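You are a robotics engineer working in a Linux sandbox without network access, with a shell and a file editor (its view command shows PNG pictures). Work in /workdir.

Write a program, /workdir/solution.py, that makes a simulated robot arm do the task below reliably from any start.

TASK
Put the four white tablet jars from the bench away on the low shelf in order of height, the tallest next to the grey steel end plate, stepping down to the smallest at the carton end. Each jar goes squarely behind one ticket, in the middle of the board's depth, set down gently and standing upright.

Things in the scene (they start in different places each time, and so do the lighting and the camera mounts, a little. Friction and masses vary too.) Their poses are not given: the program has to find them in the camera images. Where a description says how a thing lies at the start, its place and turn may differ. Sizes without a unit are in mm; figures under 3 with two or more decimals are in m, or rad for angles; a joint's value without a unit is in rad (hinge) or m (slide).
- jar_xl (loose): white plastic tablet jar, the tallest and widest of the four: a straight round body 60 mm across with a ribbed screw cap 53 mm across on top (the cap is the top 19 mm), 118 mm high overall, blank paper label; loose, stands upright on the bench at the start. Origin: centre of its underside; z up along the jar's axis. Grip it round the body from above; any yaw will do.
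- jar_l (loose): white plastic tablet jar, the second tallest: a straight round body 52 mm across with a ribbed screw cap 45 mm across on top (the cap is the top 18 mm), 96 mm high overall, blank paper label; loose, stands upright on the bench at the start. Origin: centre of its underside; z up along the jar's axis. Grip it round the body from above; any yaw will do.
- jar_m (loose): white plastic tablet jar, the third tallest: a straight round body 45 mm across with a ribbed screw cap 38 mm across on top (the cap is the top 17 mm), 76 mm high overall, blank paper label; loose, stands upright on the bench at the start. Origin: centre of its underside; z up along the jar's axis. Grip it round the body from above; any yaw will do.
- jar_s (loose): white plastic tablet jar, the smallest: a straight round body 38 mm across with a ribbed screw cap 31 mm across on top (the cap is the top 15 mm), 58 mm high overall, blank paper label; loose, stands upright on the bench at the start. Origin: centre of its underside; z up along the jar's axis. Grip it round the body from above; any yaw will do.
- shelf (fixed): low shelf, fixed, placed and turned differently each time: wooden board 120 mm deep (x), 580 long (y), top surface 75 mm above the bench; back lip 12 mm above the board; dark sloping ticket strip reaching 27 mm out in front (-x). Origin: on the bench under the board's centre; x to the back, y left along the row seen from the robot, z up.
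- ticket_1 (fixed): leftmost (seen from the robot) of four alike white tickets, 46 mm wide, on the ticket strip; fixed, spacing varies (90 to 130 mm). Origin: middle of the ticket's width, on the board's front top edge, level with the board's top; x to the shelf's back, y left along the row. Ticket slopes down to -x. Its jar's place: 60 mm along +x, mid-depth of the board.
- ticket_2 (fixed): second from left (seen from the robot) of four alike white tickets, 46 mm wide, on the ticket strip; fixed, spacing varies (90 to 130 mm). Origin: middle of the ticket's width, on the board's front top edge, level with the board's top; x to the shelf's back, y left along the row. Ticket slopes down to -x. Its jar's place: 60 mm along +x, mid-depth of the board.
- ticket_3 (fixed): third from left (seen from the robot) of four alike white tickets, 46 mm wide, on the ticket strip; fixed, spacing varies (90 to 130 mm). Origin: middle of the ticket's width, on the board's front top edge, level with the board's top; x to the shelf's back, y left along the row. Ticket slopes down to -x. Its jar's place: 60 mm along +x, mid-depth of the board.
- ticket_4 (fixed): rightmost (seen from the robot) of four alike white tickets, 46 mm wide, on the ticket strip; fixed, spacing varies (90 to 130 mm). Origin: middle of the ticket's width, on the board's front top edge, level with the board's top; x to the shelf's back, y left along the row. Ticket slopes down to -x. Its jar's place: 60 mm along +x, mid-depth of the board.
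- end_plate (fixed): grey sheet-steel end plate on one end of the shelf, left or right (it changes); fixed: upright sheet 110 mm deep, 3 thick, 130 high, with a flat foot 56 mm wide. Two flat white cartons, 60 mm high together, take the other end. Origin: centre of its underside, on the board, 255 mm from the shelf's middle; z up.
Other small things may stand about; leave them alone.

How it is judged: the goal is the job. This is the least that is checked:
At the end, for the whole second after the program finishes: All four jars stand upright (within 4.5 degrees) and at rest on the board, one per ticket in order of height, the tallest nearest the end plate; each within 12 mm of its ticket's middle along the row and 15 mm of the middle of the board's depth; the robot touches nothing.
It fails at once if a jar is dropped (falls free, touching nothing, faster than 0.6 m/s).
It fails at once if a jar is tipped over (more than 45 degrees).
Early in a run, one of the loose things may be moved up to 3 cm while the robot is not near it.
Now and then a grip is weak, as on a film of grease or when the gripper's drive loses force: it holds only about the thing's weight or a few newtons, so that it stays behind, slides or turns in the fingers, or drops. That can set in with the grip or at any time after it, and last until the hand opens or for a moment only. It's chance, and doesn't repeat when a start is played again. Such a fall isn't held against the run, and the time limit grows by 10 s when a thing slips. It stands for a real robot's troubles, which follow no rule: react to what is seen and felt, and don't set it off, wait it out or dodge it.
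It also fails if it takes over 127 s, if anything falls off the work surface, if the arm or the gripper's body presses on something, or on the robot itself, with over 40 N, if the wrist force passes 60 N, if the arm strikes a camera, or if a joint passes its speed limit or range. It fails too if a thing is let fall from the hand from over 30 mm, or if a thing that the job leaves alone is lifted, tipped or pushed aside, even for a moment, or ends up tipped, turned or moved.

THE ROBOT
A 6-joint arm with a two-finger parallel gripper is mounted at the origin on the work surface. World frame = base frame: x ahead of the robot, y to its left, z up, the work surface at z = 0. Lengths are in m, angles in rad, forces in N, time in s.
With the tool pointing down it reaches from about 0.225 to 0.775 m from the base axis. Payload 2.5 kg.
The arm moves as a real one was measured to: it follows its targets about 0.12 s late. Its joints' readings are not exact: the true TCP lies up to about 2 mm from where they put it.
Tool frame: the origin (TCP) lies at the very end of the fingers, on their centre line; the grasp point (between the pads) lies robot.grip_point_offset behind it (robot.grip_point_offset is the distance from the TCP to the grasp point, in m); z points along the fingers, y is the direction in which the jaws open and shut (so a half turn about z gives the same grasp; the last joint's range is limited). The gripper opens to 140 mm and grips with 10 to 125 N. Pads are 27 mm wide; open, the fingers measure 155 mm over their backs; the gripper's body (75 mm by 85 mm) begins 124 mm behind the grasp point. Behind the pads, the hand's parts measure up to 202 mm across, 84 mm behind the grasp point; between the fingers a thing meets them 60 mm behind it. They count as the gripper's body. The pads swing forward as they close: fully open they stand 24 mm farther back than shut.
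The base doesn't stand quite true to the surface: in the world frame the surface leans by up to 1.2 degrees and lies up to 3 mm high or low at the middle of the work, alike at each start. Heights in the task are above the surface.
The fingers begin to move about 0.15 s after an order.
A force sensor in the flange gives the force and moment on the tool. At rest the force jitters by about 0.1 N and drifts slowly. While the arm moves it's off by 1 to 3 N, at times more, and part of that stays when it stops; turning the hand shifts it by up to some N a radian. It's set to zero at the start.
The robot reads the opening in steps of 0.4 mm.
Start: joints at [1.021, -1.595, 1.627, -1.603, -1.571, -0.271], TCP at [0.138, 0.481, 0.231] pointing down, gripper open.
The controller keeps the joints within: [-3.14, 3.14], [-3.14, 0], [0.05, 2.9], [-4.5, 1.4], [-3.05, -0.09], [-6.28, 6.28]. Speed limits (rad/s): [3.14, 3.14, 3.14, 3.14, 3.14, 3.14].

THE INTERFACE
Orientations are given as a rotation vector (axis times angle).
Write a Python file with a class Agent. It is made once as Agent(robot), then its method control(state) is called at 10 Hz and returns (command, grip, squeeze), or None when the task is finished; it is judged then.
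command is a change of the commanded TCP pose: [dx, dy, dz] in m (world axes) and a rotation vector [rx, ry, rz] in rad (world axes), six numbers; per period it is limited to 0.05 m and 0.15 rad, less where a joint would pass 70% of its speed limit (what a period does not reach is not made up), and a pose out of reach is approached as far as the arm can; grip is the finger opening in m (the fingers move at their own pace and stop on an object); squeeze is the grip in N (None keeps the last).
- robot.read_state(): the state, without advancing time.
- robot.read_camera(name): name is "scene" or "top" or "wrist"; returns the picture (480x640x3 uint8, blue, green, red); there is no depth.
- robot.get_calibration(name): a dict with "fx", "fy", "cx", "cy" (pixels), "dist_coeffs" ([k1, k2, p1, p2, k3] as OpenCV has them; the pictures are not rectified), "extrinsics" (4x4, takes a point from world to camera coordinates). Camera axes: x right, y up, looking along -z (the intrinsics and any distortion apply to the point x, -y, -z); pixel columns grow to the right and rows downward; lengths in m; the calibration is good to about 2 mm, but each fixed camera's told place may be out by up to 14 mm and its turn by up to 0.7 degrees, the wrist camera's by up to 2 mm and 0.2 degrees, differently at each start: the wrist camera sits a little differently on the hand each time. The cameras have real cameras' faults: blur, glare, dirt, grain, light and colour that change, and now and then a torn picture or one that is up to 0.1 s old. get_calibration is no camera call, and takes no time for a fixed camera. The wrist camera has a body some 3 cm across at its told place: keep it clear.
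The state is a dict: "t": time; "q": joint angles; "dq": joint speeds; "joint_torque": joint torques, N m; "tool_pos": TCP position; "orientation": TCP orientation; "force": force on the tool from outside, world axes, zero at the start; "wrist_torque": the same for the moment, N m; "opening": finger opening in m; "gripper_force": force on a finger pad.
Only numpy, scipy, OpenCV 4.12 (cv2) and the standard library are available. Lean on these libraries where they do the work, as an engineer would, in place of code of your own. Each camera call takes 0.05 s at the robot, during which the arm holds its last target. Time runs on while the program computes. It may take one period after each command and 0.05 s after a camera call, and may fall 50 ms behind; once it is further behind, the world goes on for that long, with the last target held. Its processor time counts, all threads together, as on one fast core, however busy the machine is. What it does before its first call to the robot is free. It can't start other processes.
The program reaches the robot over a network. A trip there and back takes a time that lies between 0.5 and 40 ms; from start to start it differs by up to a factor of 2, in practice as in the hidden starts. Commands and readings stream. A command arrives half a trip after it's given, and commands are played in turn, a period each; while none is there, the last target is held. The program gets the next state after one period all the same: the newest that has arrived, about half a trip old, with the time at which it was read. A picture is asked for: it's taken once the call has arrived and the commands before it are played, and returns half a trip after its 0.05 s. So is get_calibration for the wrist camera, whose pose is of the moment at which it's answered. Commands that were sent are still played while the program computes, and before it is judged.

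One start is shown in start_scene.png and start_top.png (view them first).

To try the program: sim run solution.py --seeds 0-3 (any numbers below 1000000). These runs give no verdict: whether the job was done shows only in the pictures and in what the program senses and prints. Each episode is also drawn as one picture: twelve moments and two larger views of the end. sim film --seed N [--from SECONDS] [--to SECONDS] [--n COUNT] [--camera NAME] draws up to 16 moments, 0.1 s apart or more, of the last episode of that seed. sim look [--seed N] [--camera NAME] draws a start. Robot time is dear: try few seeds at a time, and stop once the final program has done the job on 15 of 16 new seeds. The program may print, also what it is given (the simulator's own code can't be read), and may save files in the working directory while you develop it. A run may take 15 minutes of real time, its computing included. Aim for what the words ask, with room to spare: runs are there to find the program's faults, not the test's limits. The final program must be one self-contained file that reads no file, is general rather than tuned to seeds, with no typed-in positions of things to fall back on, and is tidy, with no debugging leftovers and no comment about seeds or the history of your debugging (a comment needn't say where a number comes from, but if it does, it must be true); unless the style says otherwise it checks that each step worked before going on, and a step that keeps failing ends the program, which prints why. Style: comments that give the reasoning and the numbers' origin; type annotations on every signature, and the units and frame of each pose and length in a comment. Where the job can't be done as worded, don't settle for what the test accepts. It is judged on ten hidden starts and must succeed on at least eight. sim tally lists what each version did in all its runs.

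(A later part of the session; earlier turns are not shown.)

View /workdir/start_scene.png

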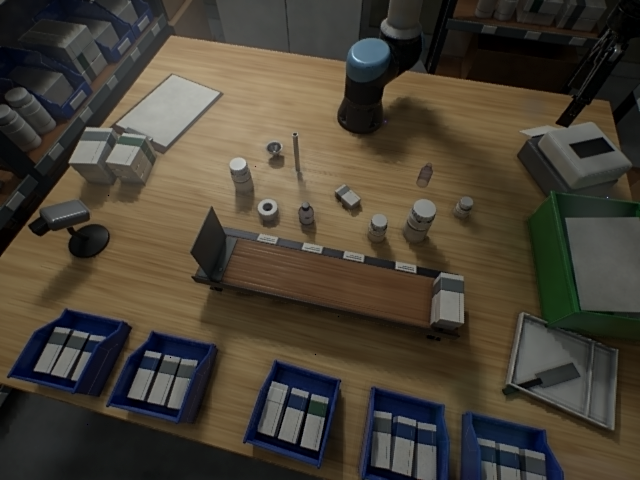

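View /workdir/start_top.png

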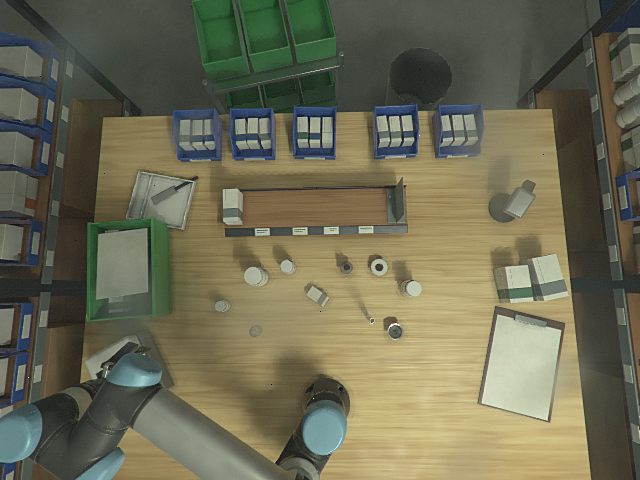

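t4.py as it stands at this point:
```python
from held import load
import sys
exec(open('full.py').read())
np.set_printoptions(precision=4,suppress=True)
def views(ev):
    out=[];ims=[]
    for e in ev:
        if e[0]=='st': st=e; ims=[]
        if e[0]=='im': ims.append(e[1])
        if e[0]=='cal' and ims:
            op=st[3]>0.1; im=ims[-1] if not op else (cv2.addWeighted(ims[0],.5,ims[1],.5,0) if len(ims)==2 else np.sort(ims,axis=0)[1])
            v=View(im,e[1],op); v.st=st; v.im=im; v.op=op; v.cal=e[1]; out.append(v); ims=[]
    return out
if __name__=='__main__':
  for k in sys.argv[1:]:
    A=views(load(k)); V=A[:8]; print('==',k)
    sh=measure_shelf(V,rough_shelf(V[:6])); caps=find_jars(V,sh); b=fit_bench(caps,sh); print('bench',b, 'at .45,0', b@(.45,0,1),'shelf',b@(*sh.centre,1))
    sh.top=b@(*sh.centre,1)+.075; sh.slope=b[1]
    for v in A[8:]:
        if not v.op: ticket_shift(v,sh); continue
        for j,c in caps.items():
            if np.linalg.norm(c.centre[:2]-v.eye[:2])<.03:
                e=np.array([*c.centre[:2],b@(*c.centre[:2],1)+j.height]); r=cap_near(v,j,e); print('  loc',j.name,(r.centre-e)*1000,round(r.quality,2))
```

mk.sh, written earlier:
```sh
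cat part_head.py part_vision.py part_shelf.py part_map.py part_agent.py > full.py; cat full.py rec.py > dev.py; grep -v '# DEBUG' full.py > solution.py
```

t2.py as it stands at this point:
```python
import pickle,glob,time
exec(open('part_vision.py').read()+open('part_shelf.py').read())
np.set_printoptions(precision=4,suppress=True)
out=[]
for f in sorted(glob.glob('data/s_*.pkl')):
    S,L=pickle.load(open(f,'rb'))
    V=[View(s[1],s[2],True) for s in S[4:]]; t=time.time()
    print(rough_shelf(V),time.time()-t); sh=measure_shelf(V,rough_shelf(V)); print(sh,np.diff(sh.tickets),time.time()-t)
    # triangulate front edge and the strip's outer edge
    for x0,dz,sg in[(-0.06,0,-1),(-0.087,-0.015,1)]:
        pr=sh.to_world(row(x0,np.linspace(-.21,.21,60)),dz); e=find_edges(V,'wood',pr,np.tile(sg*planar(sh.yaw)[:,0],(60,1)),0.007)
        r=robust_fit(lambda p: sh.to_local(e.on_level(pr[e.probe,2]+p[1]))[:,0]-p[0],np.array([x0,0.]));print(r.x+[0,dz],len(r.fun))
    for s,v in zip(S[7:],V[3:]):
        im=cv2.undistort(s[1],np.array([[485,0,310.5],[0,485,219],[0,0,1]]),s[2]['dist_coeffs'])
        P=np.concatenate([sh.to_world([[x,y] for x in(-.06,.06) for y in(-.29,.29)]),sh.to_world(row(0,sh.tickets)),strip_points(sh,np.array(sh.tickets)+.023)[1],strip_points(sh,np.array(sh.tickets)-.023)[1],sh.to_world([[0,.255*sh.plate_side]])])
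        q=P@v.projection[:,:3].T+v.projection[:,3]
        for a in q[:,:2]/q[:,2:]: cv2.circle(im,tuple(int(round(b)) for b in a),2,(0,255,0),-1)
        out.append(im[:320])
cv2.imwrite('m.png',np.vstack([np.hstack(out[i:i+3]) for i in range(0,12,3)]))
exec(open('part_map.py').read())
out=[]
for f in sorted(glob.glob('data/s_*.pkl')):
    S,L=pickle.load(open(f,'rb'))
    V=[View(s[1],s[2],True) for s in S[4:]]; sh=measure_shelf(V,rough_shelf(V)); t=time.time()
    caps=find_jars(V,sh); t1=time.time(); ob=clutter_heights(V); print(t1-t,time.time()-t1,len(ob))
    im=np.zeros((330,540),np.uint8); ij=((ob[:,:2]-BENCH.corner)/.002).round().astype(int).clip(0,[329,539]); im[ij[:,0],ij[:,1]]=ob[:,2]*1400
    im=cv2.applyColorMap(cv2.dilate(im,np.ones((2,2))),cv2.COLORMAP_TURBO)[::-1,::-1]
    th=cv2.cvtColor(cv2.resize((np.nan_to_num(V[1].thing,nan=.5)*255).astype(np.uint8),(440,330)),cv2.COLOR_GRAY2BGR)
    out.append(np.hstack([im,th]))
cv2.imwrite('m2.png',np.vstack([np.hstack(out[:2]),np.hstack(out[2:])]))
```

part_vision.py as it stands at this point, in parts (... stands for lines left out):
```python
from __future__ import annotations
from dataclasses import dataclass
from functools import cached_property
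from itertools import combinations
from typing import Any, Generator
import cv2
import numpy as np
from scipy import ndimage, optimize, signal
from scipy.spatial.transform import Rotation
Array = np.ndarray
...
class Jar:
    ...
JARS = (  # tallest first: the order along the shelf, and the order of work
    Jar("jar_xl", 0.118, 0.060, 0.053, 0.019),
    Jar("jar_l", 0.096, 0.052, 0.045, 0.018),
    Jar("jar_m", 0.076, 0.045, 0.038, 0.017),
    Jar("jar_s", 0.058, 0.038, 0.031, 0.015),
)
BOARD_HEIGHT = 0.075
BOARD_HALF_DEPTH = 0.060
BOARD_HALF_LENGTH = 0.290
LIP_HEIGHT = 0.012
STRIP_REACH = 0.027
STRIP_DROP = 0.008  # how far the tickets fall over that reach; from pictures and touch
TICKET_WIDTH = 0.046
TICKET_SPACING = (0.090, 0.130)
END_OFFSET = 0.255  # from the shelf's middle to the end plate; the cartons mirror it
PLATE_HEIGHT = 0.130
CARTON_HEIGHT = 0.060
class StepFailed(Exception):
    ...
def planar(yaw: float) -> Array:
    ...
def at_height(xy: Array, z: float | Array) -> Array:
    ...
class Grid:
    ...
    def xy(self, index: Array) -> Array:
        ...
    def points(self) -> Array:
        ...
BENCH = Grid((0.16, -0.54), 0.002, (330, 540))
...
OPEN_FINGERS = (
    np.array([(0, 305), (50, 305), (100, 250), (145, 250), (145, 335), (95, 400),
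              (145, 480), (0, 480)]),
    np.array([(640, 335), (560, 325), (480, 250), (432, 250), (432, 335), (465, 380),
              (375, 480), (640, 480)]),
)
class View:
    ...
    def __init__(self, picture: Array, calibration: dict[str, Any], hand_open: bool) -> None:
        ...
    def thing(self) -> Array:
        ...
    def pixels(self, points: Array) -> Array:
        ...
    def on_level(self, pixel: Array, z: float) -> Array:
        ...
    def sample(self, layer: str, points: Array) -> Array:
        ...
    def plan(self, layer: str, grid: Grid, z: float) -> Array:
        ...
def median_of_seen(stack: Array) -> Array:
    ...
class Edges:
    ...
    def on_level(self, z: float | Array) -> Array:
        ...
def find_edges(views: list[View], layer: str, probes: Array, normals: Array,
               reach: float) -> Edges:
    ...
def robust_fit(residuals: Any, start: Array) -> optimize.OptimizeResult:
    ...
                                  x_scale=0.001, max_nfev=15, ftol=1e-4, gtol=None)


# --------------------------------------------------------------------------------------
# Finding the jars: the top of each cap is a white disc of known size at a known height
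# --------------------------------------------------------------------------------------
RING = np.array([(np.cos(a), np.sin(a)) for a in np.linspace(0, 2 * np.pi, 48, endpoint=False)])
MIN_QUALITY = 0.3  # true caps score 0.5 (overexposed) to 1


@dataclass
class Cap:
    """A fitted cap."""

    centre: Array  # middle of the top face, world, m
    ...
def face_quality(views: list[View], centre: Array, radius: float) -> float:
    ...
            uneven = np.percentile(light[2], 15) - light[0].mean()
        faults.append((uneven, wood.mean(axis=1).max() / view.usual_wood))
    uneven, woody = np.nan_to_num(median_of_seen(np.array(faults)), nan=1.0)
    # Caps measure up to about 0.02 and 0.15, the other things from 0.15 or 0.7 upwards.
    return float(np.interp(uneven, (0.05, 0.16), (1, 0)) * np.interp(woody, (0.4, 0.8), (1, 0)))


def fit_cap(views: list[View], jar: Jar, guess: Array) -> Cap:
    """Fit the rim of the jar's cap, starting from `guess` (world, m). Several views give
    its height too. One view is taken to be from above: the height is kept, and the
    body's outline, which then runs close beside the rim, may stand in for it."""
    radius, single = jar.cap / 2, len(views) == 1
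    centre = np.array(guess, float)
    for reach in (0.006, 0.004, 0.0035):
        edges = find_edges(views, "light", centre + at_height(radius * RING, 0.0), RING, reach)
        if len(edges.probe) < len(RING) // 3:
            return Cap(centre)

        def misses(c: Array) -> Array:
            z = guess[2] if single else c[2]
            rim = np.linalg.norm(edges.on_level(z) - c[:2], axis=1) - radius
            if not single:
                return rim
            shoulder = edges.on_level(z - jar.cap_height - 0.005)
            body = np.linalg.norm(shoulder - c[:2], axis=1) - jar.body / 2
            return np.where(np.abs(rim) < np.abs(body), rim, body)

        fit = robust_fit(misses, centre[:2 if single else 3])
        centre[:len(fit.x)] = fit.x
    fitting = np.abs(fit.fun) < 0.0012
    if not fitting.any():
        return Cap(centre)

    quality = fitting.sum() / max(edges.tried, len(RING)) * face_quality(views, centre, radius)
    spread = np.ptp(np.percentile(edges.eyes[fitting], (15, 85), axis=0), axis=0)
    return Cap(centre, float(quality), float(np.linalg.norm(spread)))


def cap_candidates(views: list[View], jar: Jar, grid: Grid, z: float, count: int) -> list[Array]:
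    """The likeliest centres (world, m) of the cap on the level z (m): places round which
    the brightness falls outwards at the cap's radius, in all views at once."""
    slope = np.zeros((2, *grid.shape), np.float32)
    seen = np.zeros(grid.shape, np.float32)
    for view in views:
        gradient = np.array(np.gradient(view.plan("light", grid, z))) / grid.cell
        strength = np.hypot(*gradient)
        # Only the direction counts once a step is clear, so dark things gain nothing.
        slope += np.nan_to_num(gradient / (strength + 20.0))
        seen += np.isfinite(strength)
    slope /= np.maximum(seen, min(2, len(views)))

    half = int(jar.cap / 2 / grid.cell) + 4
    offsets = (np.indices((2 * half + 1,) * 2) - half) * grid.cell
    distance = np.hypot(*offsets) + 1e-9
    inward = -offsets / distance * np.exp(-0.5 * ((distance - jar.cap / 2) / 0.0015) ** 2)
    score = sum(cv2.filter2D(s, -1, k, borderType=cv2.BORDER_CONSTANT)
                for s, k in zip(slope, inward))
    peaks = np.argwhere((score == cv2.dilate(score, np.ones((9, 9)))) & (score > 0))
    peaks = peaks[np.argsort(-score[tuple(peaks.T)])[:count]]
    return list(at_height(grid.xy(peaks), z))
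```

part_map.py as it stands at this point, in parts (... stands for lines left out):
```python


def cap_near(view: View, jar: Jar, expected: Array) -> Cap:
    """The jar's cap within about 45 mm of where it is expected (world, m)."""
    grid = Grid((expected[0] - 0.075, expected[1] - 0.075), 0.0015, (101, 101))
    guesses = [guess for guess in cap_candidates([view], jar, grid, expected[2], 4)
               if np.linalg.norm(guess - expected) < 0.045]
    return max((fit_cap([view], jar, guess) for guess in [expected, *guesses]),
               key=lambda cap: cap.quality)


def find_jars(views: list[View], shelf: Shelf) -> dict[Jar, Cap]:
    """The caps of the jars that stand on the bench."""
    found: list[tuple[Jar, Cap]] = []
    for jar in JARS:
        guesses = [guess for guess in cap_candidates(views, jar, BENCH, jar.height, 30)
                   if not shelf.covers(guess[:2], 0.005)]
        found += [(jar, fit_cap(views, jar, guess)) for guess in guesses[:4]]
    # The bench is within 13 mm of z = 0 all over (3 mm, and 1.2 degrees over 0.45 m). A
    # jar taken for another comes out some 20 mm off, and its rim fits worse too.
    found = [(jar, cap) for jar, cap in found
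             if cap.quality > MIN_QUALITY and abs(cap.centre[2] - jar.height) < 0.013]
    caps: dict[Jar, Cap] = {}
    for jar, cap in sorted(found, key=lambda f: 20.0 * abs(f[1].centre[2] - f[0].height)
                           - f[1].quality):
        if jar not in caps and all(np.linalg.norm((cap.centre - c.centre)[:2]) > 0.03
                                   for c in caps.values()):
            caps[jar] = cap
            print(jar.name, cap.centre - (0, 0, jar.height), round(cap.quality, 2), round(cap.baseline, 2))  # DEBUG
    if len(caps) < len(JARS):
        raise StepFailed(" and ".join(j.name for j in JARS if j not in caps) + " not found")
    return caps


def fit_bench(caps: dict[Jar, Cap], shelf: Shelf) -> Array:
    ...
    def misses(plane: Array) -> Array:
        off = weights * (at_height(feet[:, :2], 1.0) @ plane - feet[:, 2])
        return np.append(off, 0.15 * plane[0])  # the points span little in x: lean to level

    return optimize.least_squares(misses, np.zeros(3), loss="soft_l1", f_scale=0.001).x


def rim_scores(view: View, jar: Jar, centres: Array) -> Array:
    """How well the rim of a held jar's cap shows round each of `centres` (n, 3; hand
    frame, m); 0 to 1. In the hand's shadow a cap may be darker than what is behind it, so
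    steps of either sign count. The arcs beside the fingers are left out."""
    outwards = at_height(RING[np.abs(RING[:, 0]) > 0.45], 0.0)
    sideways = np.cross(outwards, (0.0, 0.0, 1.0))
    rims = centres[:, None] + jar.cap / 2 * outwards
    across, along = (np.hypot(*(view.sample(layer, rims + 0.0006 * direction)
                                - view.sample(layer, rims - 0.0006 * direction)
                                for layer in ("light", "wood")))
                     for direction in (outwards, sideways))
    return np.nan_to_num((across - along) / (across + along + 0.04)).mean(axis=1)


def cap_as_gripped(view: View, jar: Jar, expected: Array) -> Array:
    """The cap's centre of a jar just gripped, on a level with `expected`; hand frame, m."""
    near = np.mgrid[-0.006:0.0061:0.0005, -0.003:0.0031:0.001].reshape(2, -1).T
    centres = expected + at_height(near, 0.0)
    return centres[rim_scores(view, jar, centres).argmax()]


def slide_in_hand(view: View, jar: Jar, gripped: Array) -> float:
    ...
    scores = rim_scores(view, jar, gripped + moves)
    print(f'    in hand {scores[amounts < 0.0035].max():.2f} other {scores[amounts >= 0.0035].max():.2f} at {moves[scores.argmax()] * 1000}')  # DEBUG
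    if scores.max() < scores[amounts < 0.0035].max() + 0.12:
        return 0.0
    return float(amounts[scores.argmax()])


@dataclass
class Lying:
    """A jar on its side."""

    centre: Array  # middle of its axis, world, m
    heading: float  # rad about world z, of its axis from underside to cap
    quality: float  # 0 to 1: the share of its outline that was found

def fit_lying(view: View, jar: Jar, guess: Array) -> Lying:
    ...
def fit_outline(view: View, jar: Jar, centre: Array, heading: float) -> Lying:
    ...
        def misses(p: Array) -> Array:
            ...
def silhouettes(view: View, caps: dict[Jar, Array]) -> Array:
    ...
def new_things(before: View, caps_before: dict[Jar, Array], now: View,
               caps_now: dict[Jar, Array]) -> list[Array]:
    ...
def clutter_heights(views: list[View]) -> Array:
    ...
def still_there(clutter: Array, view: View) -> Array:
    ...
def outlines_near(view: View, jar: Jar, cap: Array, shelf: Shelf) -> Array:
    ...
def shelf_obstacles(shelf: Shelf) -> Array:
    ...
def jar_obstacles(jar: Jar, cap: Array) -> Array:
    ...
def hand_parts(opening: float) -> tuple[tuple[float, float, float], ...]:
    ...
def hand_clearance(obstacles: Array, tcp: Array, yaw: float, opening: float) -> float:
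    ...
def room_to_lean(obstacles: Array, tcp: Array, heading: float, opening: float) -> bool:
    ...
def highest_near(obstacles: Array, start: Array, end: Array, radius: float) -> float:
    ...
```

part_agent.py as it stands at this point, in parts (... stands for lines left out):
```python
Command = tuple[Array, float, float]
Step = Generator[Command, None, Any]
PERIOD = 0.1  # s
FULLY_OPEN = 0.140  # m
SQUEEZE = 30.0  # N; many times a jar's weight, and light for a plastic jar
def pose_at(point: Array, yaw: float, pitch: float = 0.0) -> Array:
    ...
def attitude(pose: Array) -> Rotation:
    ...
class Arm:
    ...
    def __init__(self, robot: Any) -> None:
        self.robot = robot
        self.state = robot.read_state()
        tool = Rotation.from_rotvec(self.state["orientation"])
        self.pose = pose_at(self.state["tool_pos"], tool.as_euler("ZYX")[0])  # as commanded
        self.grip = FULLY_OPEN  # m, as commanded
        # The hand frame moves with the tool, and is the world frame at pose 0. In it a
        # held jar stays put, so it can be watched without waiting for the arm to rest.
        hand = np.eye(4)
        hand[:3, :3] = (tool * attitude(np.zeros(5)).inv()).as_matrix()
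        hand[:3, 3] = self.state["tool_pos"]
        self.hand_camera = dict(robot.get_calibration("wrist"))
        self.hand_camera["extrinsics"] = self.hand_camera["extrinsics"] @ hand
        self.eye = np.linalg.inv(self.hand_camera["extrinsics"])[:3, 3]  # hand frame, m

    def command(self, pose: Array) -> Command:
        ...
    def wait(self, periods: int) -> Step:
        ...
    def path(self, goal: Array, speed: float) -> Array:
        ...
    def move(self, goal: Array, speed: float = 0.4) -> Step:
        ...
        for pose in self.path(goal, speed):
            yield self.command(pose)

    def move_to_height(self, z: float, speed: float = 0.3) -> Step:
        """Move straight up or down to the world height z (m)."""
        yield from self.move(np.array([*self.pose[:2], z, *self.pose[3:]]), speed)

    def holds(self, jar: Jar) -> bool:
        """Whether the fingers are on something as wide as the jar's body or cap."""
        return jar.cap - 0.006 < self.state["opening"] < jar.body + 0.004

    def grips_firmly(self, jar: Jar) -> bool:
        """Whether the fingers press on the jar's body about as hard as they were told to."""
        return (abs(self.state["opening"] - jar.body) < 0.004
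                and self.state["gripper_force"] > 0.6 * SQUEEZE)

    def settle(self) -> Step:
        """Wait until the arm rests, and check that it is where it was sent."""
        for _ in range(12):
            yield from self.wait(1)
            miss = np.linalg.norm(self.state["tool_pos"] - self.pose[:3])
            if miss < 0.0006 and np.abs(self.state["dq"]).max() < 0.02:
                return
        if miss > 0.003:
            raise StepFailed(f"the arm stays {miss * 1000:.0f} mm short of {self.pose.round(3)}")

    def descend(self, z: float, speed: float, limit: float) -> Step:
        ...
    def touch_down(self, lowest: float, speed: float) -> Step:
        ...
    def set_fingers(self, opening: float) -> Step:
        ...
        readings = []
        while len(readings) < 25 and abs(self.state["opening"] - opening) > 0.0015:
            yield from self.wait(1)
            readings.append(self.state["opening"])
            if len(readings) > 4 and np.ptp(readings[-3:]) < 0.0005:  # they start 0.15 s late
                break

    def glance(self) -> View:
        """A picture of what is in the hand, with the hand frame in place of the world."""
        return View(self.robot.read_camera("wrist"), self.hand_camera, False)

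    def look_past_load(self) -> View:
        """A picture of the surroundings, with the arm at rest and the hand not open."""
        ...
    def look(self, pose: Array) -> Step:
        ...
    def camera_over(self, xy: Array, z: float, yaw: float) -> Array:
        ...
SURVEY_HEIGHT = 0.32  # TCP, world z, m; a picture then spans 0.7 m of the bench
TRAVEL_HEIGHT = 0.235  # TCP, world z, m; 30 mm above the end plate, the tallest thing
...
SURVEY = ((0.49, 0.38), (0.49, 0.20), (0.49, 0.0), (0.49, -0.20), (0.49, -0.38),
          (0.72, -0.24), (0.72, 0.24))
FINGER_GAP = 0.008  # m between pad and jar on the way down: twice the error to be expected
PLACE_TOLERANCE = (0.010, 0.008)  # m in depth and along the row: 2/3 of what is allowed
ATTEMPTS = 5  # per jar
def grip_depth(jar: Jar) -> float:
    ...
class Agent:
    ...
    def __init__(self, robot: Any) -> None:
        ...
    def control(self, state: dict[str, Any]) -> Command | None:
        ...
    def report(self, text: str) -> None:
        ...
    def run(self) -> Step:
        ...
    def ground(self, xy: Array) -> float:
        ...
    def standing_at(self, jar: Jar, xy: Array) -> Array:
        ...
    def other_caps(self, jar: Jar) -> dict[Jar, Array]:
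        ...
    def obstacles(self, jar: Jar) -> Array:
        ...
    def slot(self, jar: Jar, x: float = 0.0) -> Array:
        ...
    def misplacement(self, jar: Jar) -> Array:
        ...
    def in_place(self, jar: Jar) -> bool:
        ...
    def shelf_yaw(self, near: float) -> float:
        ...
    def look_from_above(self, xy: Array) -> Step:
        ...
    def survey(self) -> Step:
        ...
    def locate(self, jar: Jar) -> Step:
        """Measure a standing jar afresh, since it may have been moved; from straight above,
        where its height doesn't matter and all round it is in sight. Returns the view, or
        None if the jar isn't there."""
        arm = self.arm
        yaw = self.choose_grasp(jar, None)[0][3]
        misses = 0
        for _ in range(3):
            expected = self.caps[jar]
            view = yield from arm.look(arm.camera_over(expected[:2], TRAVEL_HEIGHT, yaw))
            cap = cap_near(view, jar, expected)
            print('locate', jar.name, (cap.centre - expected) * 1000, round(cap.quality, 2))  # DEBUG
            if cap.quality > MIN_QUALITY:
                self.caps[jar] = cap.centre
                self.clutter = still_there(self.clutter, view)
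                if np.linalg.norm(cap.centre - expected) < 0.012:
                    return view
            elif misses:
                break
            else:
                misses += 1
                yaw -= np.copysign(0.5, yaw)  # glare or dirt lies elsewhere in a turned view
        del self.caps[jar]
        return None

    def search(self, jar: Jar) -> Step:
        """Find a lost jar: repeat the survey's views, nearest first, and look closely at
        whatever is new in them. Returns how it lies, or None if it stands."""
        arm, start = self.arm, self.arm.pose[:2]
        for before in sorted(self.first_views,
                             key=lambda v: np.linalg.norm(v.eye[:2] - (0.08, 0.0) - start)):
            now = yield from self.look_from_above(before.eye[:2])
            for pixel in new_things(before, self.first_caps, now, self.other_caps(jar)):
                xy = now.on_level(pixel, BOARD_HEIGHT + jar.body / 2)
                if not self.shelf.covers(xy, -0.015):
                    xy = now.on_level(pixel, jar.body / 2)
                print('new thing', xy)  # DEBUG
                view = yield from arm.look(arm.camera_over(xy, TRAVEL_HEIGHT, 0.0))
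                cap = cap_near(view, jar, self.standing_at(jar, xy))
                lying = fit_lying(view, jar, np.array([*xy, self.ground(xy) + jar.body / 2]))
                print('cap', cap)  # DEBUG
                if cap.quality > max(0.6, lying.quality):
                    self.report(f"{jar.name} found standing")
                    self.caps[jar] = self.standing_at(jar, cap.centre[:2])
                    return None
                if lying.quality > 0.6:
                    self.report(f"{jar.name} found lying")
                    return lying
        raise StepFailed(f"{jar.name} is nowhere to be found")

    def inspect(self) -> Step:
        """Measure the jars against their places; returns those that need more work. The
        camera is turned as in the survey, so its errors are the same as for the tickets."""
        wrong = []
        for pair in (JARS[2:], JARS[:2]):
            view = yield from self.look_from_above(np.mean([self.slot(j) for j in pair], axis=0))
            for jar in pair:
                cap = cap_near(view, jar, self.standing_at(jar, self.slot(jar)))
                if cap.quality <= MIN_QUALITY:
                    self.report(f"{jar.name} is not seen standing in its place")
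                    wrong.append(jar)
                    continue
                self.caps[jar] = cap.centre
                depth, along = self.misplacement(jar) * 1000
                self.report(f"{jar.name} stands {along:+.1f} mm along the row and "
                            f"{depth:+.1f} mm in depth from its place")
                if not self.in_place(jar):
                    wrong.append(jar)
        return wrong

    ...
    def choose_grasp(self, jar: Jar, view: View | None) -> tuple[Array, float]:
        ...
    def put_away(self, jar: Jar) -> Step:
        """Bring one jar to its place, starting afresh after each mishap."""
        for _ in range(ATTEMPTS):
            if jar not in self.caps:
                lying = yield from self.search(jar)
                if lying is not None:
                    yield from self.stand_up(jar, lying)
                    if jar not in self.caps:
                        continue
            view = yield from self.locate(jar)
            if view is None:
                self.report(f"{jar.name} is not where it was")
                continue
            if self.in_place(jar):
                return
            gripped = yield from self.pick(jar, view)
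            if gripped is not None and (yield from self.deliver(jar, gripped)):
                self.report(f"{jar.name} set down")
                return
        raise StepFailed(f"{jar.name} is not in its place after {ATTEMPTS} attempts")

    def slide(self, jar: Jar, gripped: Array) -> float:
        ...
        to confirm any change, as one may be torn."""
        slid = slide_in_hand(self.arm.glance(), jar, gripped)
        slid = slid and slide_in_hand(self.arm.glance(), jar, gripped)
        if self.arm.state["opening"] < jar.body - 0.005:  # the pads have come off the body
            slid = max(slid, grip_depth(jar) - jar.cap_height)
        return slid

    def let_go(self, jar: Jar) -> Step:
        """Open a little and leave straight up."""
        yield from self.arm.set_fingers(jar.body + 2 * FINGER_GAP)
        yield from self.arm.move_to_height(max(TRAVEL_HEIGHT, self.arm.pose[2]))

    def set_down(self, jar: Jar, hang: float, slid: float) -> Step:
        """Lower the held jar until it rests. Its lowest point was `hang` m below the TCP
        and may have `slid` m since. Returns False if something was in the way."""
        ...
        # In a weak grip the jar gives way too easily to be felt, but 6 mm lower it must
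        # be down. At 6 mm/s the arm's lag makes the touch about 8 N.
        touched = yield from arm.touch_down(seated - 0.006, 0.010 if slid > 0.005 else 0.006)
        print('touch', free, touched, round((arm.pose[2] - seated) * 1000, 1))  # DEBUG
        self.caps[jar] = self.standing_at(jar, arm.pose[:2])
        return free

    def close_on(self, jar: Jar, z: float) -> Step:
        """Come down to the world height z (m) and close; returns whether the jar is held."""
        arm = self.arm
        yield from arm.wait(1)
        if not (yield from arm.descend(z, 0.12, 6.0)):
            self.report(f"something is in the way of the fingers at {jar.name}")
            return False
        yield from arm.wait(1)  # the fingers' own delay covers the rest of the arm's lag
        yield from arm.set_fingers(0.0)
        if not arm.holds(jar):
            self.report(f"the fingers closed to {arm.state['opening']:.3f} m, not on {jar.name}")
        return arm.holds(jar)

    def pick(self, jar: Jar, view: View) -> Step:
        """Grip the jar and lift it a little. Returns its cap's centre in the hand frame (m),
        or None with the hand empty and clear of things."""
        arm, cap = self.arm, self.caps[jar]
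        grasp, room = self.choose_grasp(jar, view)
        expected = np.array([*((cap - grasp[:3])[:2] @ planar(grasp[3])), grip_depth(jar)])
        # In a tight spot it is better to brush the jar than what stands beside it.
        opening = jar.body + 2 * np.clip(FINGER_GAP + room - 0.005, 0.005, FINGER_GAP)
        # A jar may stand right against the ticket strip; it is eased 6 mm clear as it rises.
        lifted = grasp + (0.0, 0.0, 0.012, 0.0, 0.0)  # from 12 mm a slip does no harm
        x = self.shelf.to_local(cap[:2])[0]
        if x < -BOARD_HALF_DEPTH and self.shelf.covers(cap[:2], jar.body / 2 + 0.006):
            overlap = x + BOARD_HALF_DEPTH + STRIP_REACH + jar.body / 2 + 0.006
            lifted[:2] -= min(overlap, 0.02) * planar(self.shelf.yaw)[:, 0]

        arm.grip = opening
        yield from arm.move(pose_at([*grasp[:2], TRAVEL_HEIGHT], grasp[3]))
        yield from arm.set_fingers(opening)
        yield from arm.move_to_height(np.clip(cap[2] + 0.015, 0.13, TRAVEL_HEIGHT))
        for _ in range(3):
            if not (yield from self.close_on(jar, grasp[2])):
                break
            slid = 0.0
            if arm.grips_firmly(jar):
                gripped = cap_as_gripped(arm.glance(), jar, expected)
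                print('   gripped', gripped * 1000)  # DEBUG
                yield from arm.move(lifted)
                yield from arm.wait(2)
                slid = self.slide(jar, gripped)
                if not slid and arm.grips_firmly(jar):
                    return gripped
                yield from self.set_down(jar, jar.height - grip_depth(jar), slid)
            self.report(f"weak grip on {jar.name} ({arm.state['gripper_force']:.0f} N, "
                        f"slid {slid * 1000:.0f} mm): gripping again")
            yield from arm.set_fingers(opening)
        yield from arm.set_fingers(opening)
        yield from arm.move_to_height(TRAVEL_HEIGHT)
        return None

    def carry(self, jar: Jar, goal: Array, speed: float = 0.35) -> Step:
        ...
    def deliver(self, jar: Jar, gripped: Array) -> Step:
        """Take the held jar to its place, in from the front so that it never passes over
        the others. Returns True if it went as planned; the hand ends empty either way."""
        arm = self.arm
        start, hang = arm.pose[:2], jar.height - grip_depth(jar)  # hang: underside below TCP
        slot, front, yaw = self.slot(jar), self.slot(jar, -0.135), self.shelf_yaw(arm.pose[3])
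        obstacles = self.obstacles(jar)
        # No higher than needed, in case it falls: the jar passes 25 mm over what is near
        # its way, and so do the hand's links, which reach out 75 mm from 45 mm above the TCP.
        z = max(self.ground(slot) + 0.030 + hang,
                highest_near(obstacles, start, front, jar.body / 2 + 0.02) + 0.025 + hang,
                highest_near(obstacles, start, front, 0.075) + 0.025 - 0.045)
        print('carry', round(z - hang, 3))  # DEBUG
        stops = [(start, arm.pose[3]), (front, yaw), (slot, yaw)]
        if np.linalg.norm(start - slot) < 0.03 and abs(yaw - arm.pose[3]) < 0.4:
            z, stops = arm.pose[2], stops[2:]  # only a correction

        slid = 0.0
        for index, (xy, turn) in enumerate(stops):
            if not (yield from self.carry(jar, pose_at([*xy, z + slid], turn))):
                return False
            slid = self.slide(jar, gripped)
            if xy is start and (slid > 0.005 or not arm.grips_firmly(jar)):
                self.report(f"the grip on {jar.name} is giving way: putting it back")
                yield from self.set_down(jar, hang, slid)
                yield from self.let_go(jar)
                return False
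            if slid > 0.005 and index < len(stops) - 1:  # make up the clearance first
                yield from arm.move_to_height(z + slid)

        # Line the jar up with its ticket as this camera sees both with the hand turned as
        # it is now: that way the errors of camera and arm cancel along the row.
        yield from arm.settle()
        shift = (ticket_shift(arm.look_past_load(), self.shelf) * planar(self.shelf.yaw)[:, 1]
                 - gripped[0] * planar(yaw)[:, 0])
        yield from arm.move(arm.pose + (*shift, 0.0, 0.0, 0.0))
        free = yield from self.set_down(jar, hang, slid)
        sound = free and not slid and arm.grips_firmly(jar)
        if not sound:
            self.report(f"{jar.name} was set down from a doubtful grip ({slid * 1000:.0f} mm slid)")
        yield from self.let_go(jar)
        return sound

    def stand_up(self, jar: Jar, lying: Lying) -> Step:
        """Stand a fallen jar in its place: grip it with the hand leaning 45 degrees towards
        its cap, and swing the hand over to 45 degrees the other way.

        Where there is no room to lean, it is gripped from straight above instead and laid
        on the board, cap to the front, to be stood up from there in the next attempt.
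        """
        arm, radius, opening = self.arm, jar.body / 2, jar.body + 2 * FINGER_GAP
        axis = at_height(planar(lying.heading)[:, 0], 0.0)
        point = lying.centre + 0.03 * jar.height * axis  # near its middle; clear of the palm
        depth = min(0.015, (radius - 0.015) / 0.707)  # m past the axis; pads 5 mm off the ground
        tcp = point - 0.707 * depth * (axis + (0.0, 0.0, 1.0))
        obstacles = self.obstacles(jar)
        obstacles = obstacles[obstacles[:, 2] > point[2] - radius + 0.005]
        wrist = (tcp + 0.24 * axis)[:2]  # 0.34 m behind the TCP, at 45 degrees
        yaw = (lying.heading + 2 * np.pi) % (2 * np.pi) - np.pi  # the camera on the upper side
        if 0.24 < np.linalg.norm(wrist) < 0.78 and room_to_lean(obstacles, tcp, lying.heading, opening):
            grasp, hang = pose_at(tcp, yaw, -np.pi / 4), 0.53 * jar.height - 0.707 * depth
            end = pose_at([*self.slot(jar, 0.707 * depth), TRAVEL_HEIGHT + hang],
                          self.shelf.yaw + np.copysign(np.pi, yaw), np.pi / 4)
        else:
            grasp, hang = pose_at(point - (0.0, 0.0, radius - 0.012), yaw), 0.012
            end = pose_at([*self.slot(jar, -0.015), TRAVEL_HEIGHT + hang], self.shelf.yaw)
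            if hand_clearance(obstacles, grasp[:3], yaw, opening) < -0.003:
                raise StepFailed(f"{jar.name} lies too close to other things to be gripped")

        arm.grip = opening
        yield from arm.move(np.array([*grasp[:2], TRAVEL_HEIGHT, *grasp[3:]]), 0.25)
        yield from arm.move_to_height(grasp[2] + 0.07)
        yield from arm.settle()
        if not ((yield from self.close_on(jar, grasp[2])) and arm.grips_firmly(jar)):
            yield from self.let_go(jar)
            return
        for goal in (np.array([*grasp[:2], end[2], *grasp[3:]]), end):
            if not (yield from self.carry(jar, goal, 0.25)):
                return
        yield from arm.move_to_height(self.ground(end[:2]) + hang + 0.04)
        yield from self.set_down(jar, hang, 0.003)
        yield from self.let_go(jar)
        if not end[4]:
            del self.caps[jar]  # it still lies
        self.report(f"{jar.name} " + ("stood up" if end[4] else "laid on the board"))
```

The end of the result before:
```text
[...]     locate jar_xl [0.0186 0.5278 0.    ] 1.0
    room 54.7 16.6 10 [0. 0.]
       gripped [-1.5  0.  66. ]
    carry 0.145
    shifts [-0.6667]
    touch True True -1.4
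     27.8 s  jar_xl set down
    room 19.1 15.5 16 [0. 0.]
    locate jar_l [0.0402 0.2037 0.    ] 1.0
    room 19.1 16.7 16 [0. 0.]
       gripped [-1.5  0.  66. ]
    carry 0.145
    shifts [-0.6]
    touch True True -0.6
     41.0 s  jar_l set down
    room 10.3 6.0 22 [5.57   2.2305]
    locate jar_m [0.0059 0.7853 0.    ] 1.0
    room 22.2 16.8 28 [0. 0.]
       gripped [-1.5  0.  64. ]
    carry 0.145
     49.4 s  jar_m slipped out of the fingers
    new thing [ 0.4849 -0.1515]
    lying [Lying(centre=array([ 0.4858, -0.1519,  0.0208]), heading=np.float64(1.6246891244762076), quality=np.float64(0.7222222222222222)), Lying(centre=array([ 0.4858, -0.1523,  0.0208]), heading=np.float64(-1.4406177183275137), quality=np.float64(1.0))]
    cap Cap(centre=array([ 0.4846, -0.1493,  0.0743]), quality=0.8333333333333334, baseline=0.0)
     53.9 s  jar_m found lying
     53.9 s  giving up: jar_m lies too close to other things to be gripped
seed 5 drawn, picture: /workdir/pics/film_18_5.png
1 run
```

```bash
cd /workdir; cat > last.py <<'E'
from t4 import *
A=[v for v in views(load(sys.argv[1])) if float(sys.argv[2])<v.st[1]['t']<float(sys.argv[3])]
I=[cv2.putText(v.im.copy(),f"{v.st[1]['t']:.1f}",(5,25),0,.8,(0,255,0),2) for v in A][:9]
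while len(I)%3: I.append(I[0]*0)
cv2.imwrite('m.png',np.vstack([np.hstack(I[i:i+3]) for i in range(0,len(I),3)]))
E
python3 last.py 43994 49 60
```

View /workdir/m.png

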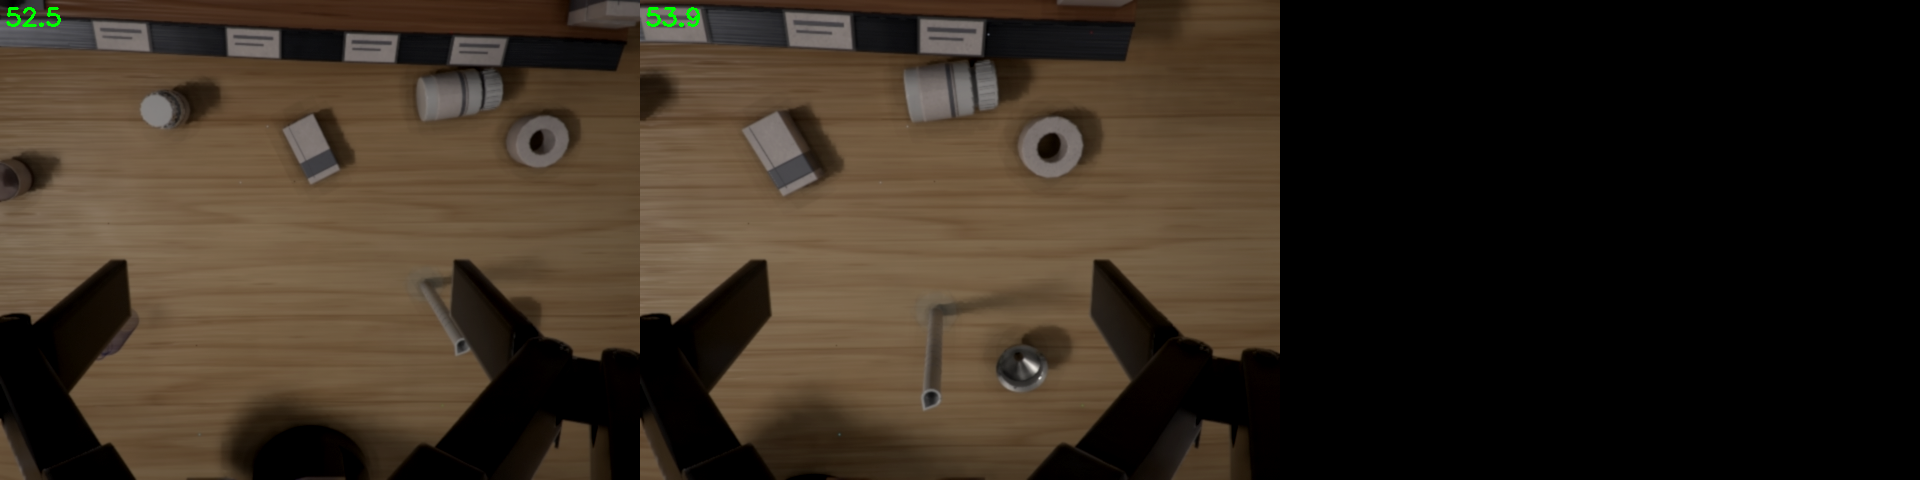

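```bash
cd /workdir; python3 - <<'E'
s=open('part_vision.py').read()
s=s.replace('''def fit_cap(''','''def circle_contrast(view: View, centres: Array, radius: float, ring: Array) -> Array:
    """-1 to 1 for each of `centres` (n, 3) and each direction of `ring` (k, 2): how clearly
    an edge runs along the level circle of `radius` there; m, in the view's frame. A cap in
    shadow may be darker than what is behind it, so steps of either sign count."""
    outwards = at_height(ring, 0.0)
    points = centres[:, None] + radius * outwards
    across, along = (np.hypot(*(view.sample(layer, points + 0.0006 * direction)
                                - view.sample(layer, points - 0.0006 * direction)
                                for layer in ("light", "wood")))
                     for direction in (outwards, np.cross(outwards, (0.0, 0.0, 1.0))))
    return np.nan_to_num((across - along) / (across + along + 0.04))


def fit_cap(''')
s=s.replace('''            shoulder = edges.on_level(z - jar.cap_height - 0.005)
            body = np.linalg.norm(shoulder - c[:2], axis=1) - jar.body / 2
''','''            body = np.linalg.norm(edges.on_level(z - shoulder) - c[:2], axis=1) - jar.body / 2
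''').replace('''    centre = np.array(guess, float)
    for reach in (0.006''','''    shoulder = jar.cap_height + 0.005  # m below the top: where the body has its full width
    centre = np.array(guess, float)
    for reach in (0.006''')
a=s.index("    fitting = np.abs(fit.fun)"); b=s.index("def cap_candidates")
s=s[:a]+'''    face = face_quality(views, centre, radius)
    if single:  # with two circles to choose from stray edges fit too; their direction tells
        on_rim = circle_contrast(views[0], centre[None], radius, RING)
        on_body = circle_contrast(views[0], centre[None] - (0, 0, shoulder), jar.body / 2, RING)
        return Cap(centre, face * float(np.maximum(on_rim, on_body).mean()))
    fitting = np.abs(fit.fun) < 0.0012
    if not fitting.any():
        return Cap(centre)
    spread = np.ptp(np.percentile(edges.eyes[fitting], (15, 85), axis=0), axis=0)
    return Cap(centre, face * fitting.sum() / max(edges.tried, len(RING)), np.linalg.norm(spread))


'''+s[b:]
open('part_vision.py','w').write(s)
s=open('part_map.py').read()
a=s.index("def rim_scores"); b=s.index("def cap_as_gripped")
s=s[:a]+'''def rim_scores(view: View, jar: Jar, centres: Array) -> Array:
    """How well the rim of a held jar's cap shows round each of `centres` (n, 3; hand
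    frame, m); 0 to 1. The arcs beside the fingers are left out."""
    return circle_contrast(view, centres, jar.cap / 2, RING[np.abs(RING[:, 0]) > 0.45]).mean(axis=1)


'''+s[b:]
open('part_map.py','w').write(s)
E
sh mk.sh; cat > t7.py <<'E'
from t4 import *
import io,contextlib
for k,n in [(411829,9),(109720,8),(170275,8),(227651,8),(83334,8),(16345,9),(43994,9),(100900,9),(90480,9)]:
    A=views(load(k)); V=A[:n]
    with contextlib.redirect_stdout(io.StringIO()):
        sh=measure_shelf(V,rough_shelf(V[:n-2])); caps=find_jars(V,sh); b=fit_bench(caps,sh)
    T=[];F=[];W=[];L=[];I=[]
    for v in A[n:]:
        if not v.op: continue
        for j,c in caps.items():
            if np.linalg.norm(c.centre[:2]-v.eye[:2])<.03:
                g=lambda jj,xy: np.array([*xy,b@(*xy,1)+jj.height])
                T.append(cap_near(v,j,g(j,c.centre[:2])).quality)
                W+= [cap_near(v,o,g(o,c.centre[:2])).quality for o in JARS if o!=j]
                F.append(max(cap_near(v,j,g(j,c.centre[:2]+d)).quality for d in([-.08,0],[0,.08],[0,-.08],[-.07,.07],[-.07,-.07])))
                with contextlib.redirect_stdout(io.StringIO()): L.append(fit_lying(v,j,g(j,c.centre[:2])-(0,0,j.height-j.body/2)).quality)
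    for v in A[-2:]:
        for j,y in zip(JARS,sh.tickets):
            p=sh.to_world((0,y),j.height)
            if np.linalg.norm(p[:2]-v.eye[:2])<.09: I.append(cap_near(v,j,p).quality)
    r=lambda a:np.round(a,2)
    print(k,'true',r(T),'insp',r(I),'wrongsize',r(max(W)),'false',r(F),'lyingq',r(L))
    if k==43994: print('lying as cap',cap_near(A[-1],JARS[2],np.array([.4849,-.1515,.0743])))
E
python3 t7.py
```

```text
411829 true [0.69 0.71 0.67 0.71] insp [0.75 0.73 0.73 0.73] wrongsize 0.43 false [0.13 0.   0.06 0.28] lyingq [0.   0.   0.39 0.36]
109720 true [0.65 0.62 0.63 0.66] insp [0.62 0.72 0.6  0.66] wrongsize 0.37 false [0.26 0.35 0.37 0.  ] lyingq [0.   0.   0.25 0.39]
170275 true [0.67 0.64 0.6  0.59] insp [0.72 0.74 0.73 0.73] wrongsize 0.39 false [0.   0.   0.34 0.41] lyingq [0.33 0.42 0.   0.36]
227651 true [0.59 0.69 0.63 0.69] insp [0.74 0.72 0.67 0.72] wrongsize 0.36 false [0.05 0.21 0.   0.04] lyingq [0.   0.   0.   0.47]
83334 true [0.69 0.65 0.73 0.71 0.71 0.74] insp [0.76 0.72 0.77 0.7 ] wrongsize 0.44 false [0.03 0.02 0.   0.4  0.34 0.31] lyingq [0.   0.   0.39 0.25 0.36 0.5 ]
16345 true [0.72 0.72 0.74 0.72] insp [0.69 0.72 0.73 0.73] wrongsize 0.48 false [0.   0.   0.   0.33] lyingq [0.56 0.5  0.22 0.58]
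43994 true [0.7  0.73 0.7 ] insp [] wrongsize 0.44 false [0.  0.3 0. ] lyingq [0.   0.42 0.31]
lying as cap Cap(centre=array([ 0.4882, -0.17  ,  0.0743]), quality=0.4939272403717041, baseline=0.0)
100900 true [0.73 0.72 0.73 0.75] insp [0.71 0.74 0.68 0.73] wrongsize 0.47 false [0.   0.02 0.   0.4 ] lyingq [0.   0.   0.25 0.42]
90480 true [0.63 0.63 0.62 0.67 0.68] insp [0.69 0.73 0.73 0.75] wrongsize 0.43 false [0.3  0.37 0.36 0.04 0.06] lyingq [0.   0.22 0.   0.17 0.36]
```

```bash
cd /workdir; python3 - <<'E'
s=open('part_map.py').read()
a=s.index("def cap_near"); b=s.index("def find_jars")
s=s[:a]+'''def cap_near(view: View, jar: Jar, expected: Array) -> Array | None:
    """The cap's centre in a view from above, if the jar stands within 45 mm of where it is
    expected; both in the world frame, m."""
    grid = Grid((expected[0] - 0.075, expected[1] - 0.075), 0.0015, (101, 101))
    guesses = [guess for guess in cap_candidates([view], jar, grid, expected[2], 4)
               if np.linalg.norm(guess - expected) < 0.045]
    cap = max((fit_cap([view], jar, guess) for guess in [expected, *guesses]),
              key=lambda cap: cap.quality)
    print('  cap', jar.name, (cap.centre - expected) * 1000, round(cap.quality, 2))  # DEBUG
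    # In recorded pictures caps scored 0.59 to 0.77, other things up to 0.49. A poor score
    # is let pass where the cap was expected, unless the jar looks more like lying there.
    if cap.quality > 0.54:
        return cap.centre
    if cap.quality > 0.35 and np.linalg.norm(cap.centre - expected) < 0.012:
        axis = expected - (0.0, 0.0, jar.height - jar.body / 2)
        if fit_lying(view, jar, axis).quality < LYING_QUALITY:
            return cap.centre
    return None


'''+s[b:]
s=s.replace("cap.quality > MIN_QUALITY and abs","cap.quality > 0.3 and abs").replace("    # The bench is within 13","    # In recorded pictures caps scored 0.47 (overexposed) to 1.\n    # The bench is within 13")
s=s.replace('''@dataclass
class Lying:''','''LYING_QUALITY = 0.65  # in recorded pictures standing jars scored up to 0.58, lying ones near 1


@dataclass
class Lying:''')
open('part_map.py','w').write(s)
s=open('part_vision.py').read()
s=s.replace("MIN_QUALITY = 0.3  # true caps score 0.5 (overexposed) to 1\n",""); open('part_vision.py','w').write(s)

s=open('part_agent.py').read()
s=s.replace('''            print('locate', jar.name, (cap.centre - expected) * 1000, round(cap.quality, 2))  # DEBUG
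            if cap.quality > MIN_QUALITY:
                self.caps[jar] = cap.centre
''','''            if cap is not None:
                self.caps[jar] = cap
''').replace("np.linalg.norm(cap.centre - expected) < 0.012","np.linalg.norm(cap - expected) < 0.012")
a=s.index("                lying = fit_lying(view"); b=s.index('                    self.report(f"{jar.name} found lying")')
s=s[:a]+'''                if cap is not None:
                    self.report(f"{jar.name} found standing")
                    self.caps[jar] = self.standing_at(jar, cap[:2])
                    return None
                lying = fit_lying(view, jar, np.array([*xy, self.ground(xy) + jar.body / 2]))
                if lying.quality > LYING_QUALITY:
'''+s[b:]
s=s.replace("if cap.quality <= MIN_QUALITY:","if cap is None:").replace("self.caps[jar] = cap.centre","self.caps[jar] = cap")
a=s.index("    def holds("); b=s.index("    def settle(")
s=s[:a]+s[b:]
s=s.replace('''    def glance(self)''','''    def close(self, width: float) -> Step:
        """Grip something `width` m wide. The fingers are sent only 25 mm further, since
        they swing forward as they close and must not reach the ground if they miss."""
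        self.width = width
        yield from self.set_fingers(width - 0.025)

    def holds(self) -> bool:
        """Whether the load is in the fingers, if only by its cap, which is 7 mm narrower."""
        return -0.013 < self.state["opening"] - self.width < 0.004

    def grips_firmly(self) -> bool:
        """Whether the fingers press on the load's full width about as hard as they should."""
        return (abs(self.state["opening"] - self.width) < 0.004
                and self.state["gripper_force"] > 0.6 * SQUEEZE)

    def glance(self)''').replace('''        self.grip = FULLY_OPEN  # m, as commanded
''','''        self.grip = FULLY_OPEN  # m, as commanded
        self.width = 0.0  # m, of what was last gripped
''')
s=s.replace("holds(jar)","holds()").replace("grips_firmly(jar)","grips_firmly()")
s=s.replace('''    def close_on(self, jar: Jar, z: float) -> Step:
        """Come down to the world height z (m) and close; returns whether the jar is held."""''','''    def close_on(self, jar: Jar, z: float, width: float) -> Step:
        """Come down to the world height z (m) and grip the jar where it is `width` m wide;
        returns whether it is held."""''').replace("yield from arm.set_fingers(0.0)","yield from arm.close(width)")
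s=s.replace("self.close_on(jar, grasp[2]))):\n                break","self.close_on(jar, grasp[2], jar.body))):\n                break")
s=s.replace('''    def let_go(self, jar: Jar) -> Step:
        """Open a little and leave straight up."""
        yield from self.arm.set_fingers(jar.body + 2 * FINGER_GAP)''','''    def let_go(self) -> Step:
        """Open a little and leave straight up."""
        yield from self.arm.set_fingers(self.arm.width + 2 * FINGER_GAP)''').replace("let_go(jar)","let_go()")
s=s.replace("yield from arm.wait(1)\n        if not (yield from arm.descend(z","arm.width = width\n        yield from arm.wait(1)\n        if not (yield from arm.descend(z")
s=s.replace('''    def close(self, width: float) -> Step:
        """Grip something `width` m wide. The fingers are sent only 25 mm further, since
        they swing forward as they close and must not reach the ground if they miss."""
        self.width = width
        yield from self.set_fingers(width - 0.025)
''','''    def close(self) -> Step:
        """Grip the load. The fingers are sent only 25 mm past its width, since they swing
        forward as they close and must not reach the ground if they miss."""
        yield from self.set_fingers(self.width - 0.025)
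''').replace("arm.close(width)","arm.close()").replace("# m, of what was last gripped","# m, of the load: what is being gripped or was last")
s=s[:s.index("    def stand_up(")]+'''    def plan_raising(self, jar: Jar, lying: Lying) -> tuple[Array, float, Array, float]:
        """How to deal with a fallen jar: the pose to grip it in, its width there (m), the
        pose over the board to take it to, and how far below the TCP it then reaches (m).

        Gripped with the hand leaning 45 degrees towards its cap, it comes upright when the
        hand swings over to 45 degrees the other way. Where there is no room for that it is
        gripped from straight above, across or end to end, and laid on the board with its
        cap to the front; from there the next attempt can stand it up.
        """
        radius, axis = jar.body / 2, at_height(planar(lying.heading)[:, 0], 0.0)
        ground = lying.centre[2] - radius
        obstacles = self.obstacles(jar)
        obstacles = obstacles[obstacles[:, 2] > ground + 0.005]
        yaw = lying.heading % (2 * np.pi) - np.pi  # camera at the far end: uppermost if leaning

        # The pads go up to 15 mm past the axis, but stay 5 mm off the ground; `past` is
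        # the level and also the upright part of that.
        past = min(0.0106, radius - 0.015)
        tcp = lying.centre + (0.03 * jar.height - past) * axis - (0.0, 0.0, past)
        wrist = np.linalg.norm((tcp + 0.24 * axis)[:2])  # it is 0.34 m behind the TCP
        if 0.24 < wrist < 0.78 and room_to_lean(obstacles, tcp, lying.heading,
                                                jar.body + 2 * FINGER_GAP):
            hang = 0.53 * jar.height - past
            over = pose_at([*self.slot(jar, past), TRAVEL_HEIGHT + hang],
                           self.shelf.yaw + np.copysign(np.pi, yaw), np.pi / 4)
            return pose_at(tcp, yaw, -np.pi / 4), jar.body, over, hang

        options = []
        for width, turn in ((jar.body, 0.0), (jar.height, -np.copysign(np.pi / 2, yaw))):
            # The pads stand 24 mm back when fully open, and that grows about as the square.
            hang = 0.011 - 0.02 * (width / FULLY_OPEN) ** 2
            tcp = np.array([*lying.centre[:2], ground + 0.011])
            room = hand_clearance(obstacles, tcp, yaw + turn, width + 2 * FINGER_GAP)
            tcp[2] = ground + hang
            over = pose_at([*self.slot(jar, -0.02), TRAVEL_HEIGHT], self.shelf.yaw + turn)
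            options.append((min(room, 0.005), (pose_at(tcp, yaw + turn), width, over, hang)))
        room, plan = max(options, key=lambda option: option[0])
        print('raise', [o[0] for o in options])  # DEBUG
        if room < -0.003:
            raise StepFailed(f"{jar.name} lies too close to other things to be gripped")
        return plan

    def raise_fallen(self, jar: Jar, lying: Lying) -> Step:
        """Stand a fallen jar in its place, or bring it a step nearer to that."""
        arm = self.arm
        grasp, width, over, hang = self.plan_raising(jar, lying)
        arm.grip = width + 2 * FINGER_GAP
        yield from arm.move(np.array([*grasp[:2], TRAVEL_HEIGHT, *grasp[3:]]), 0.25)
        yield from arm.move_to_height(grasp[2] + 0.08)
        yield from arm.settle()
        if not ((yield from self.close_on(jar, grasp[2], width)) and arm.grips_firmly()):
            yield from self.let_go()
            return
        for goal in (np.array([*grasp[:2], over[2], *grasp[3:]]), over):
            if not (yield from self.carry(jar, goal, 0.25)):
                return
        yield from arm.move_to_height(self.ground(over[:2]) + hang + 0.04)
        yield from self.set_down(jar, hang, 0.003)
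        yield from self.let_go()
        if over[4]:
            self.report(f"{jar.name} stood up")
        else:
            self.report(f"{jar.name} laid on the board")
            del self.caps[jar]
'''
s=s.replace("self.stand_up(","self.raise_fallen(")
open('part_agent.py','w').write(s)
E
sh mk.sh; cat dev.py drop.py > devdrop.py;  sim run devdrop.py --seeds 5-7 | grep -v 'in hand\|^    jar_\|^    end\|torn'
```

```text
seed 5: ran (18.98 s, 0.7 s of it while the program computed)
  peaks (forces smoothed over 0.04 s; joint_speed as a share of its limit): {'wrist_N': 1.45, 'joint_speed': 0.35}
  printed:
    key 43994
    [0.6028 0.004 ] -0.0380521376844737 0.07528817734861915 0.002016752953154519 [ 0.1619  0.045  -0.0618 -0.159 ] bench [ 0.0028  0.0068 -0.0021]
     13.8 s  found the jars and the shelf, its end plate on the left
    room 19.7 16.5 10 [0. 0.]
      cap jar_xl [0.0102 0.4964 0.    ] 0.71
    room 54.7 16.6 10 [0. 0.]
    Traceback (most recent call last):
      File "/workdir/devdrop.py", line 1424, in control
        try: c=super().control(st)
               ~~~~~~~~~~~~~~~^^^^
      File "/workdir/devdrop.py", line 987, in control
        return next(self.script, None)
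      File "/workdir/devdrop.py", line 1002, in run
        yield from self.put_away(jar)
      File "/workdir/devdrop.py", line 1197, in put_away
        gripped = yield from self.pick(jar, view)
                  ^^^^^^^^^^^^^^^^^^^^^^^^^^^^^^^
      File "/workdir/devdrop.py", line 1267, in pick
        if not (yield from self.close_on(jar, grasp[2])):
                           ~~~~~~~~~~~~~^^^^^^^^^^^^^^^
    TypeError: Agent.close_on() missing 1 required positional argument: 'width'
seed 6: ran (19.57 s, 0.6 s of it while the program computed)
  peaks (forces smoothed over 0.04 s; joint_speed as a share of its limit): {'wrist_N': 1.52, 'joint_speed': 0.28}
  printed:
    key 298625
    [ 0.6447 -0.088 ] -0.01704401063339699 0.07720612921742041 0.0007502657880121208 [ 0.1728  0.0635 -0.0435 -0.1537] bench [0.0019 0.0095 0.0009]
     14.6 s  found the jars and the shelf, its end plate on the left
    room 26.9 16.4 5 [0. 0.]
      cap jar_xl [-0.3024  0.5804  0.    ] 0.69
    room 26.9 16.5 5 [0. 0.]
    Traceback (most recent call last):
      File "/workdir/devdrop.py", line 1424, in control
        try: c=super().control(st)
               ~~~~~~~~~~~~~~~^^^^
      File "/workdir/devdrop.py", line 987, in control
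        return next(self.script, None)
      File "/workdir/devdrop.py", line 1002, in run
        yield from self.put_away(jar)
      File "/workdir/devdrop.py", line 1197, in put_away
        gripped = yield from self.pick(jar, view)
                  ^^^^^^^^^^^^^^^^^^^^^^^^^^^^^^^
      File "/workdir/devdrop.py", line 1267, in pick
        if not (yield from self.close_on(jar, grasp[2])):
                           ~~~~~~~~~~~~~^^^^^^^^^^^^^^^
    TypeError: Agent.close_on() missing 1 required positional argument: 'width'
seed 7: ran (19.57 s, 0.6 s of it while the program computed)
  peaks (forces smoothed over 0.04 s; joint_speed as a share of its limit): {'wrist_N': 1.45, 'joint_speed': 0.34}
  printed:
    key 100900
    [ 0.6535 -0.0441] -0.048974244816237224 0.07708288666708354 0.005799353185231763 [ 0.1745  0.0627 -0.058  -0.1639] bench [ 0.0043  0.0063 -0.001 ]
     14.2 s  found the jars and the shelf, its end plate on the left
    room 19.7 16.5 21 [0. 0.]
      cap jar_xl [0.1442 0.025  0.    ] 0.72
    room 19.8 16.8 21 [0. 0.]
    Traceback (most recent call last):
      File "/workdir/devdrop.py", line 1424, in control
        try: c=super().control(st)
               ~~~~~~~~~~~~~~~^^^^
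      File "/workdir/devdrop.py", line 987, in control
        return next(self.script, None)
      File "/workdir/devdrop.py", line 1002, in run
        yield from self.put_away(jar)
      File "/workdir/devdrop.py", line 1197, in put_away
        gripped = yield from self.pick(jar, view)
                  ^^^^^^^^^^^^^^^^^^^^^^^^^^^^^^^
      File "/workdir/devdrop.py", line 1267, in pick
        if not (yield from self.close_on(jar, grasp[2])):
                           ~~~~~~~~~~~~~^^^^^^^^^^^^^^^
    TypeError: Agent.close_on() missing 1 required positional argument: 'width'
seed 5 drawn, picture: /workdir/pics/film_21_5.png
seed 6 drawn, picture: /workdir/pics/film_21_6.png
seed 7 drawn, picture: /workdir/pics/film_21_7.png
3 run
```

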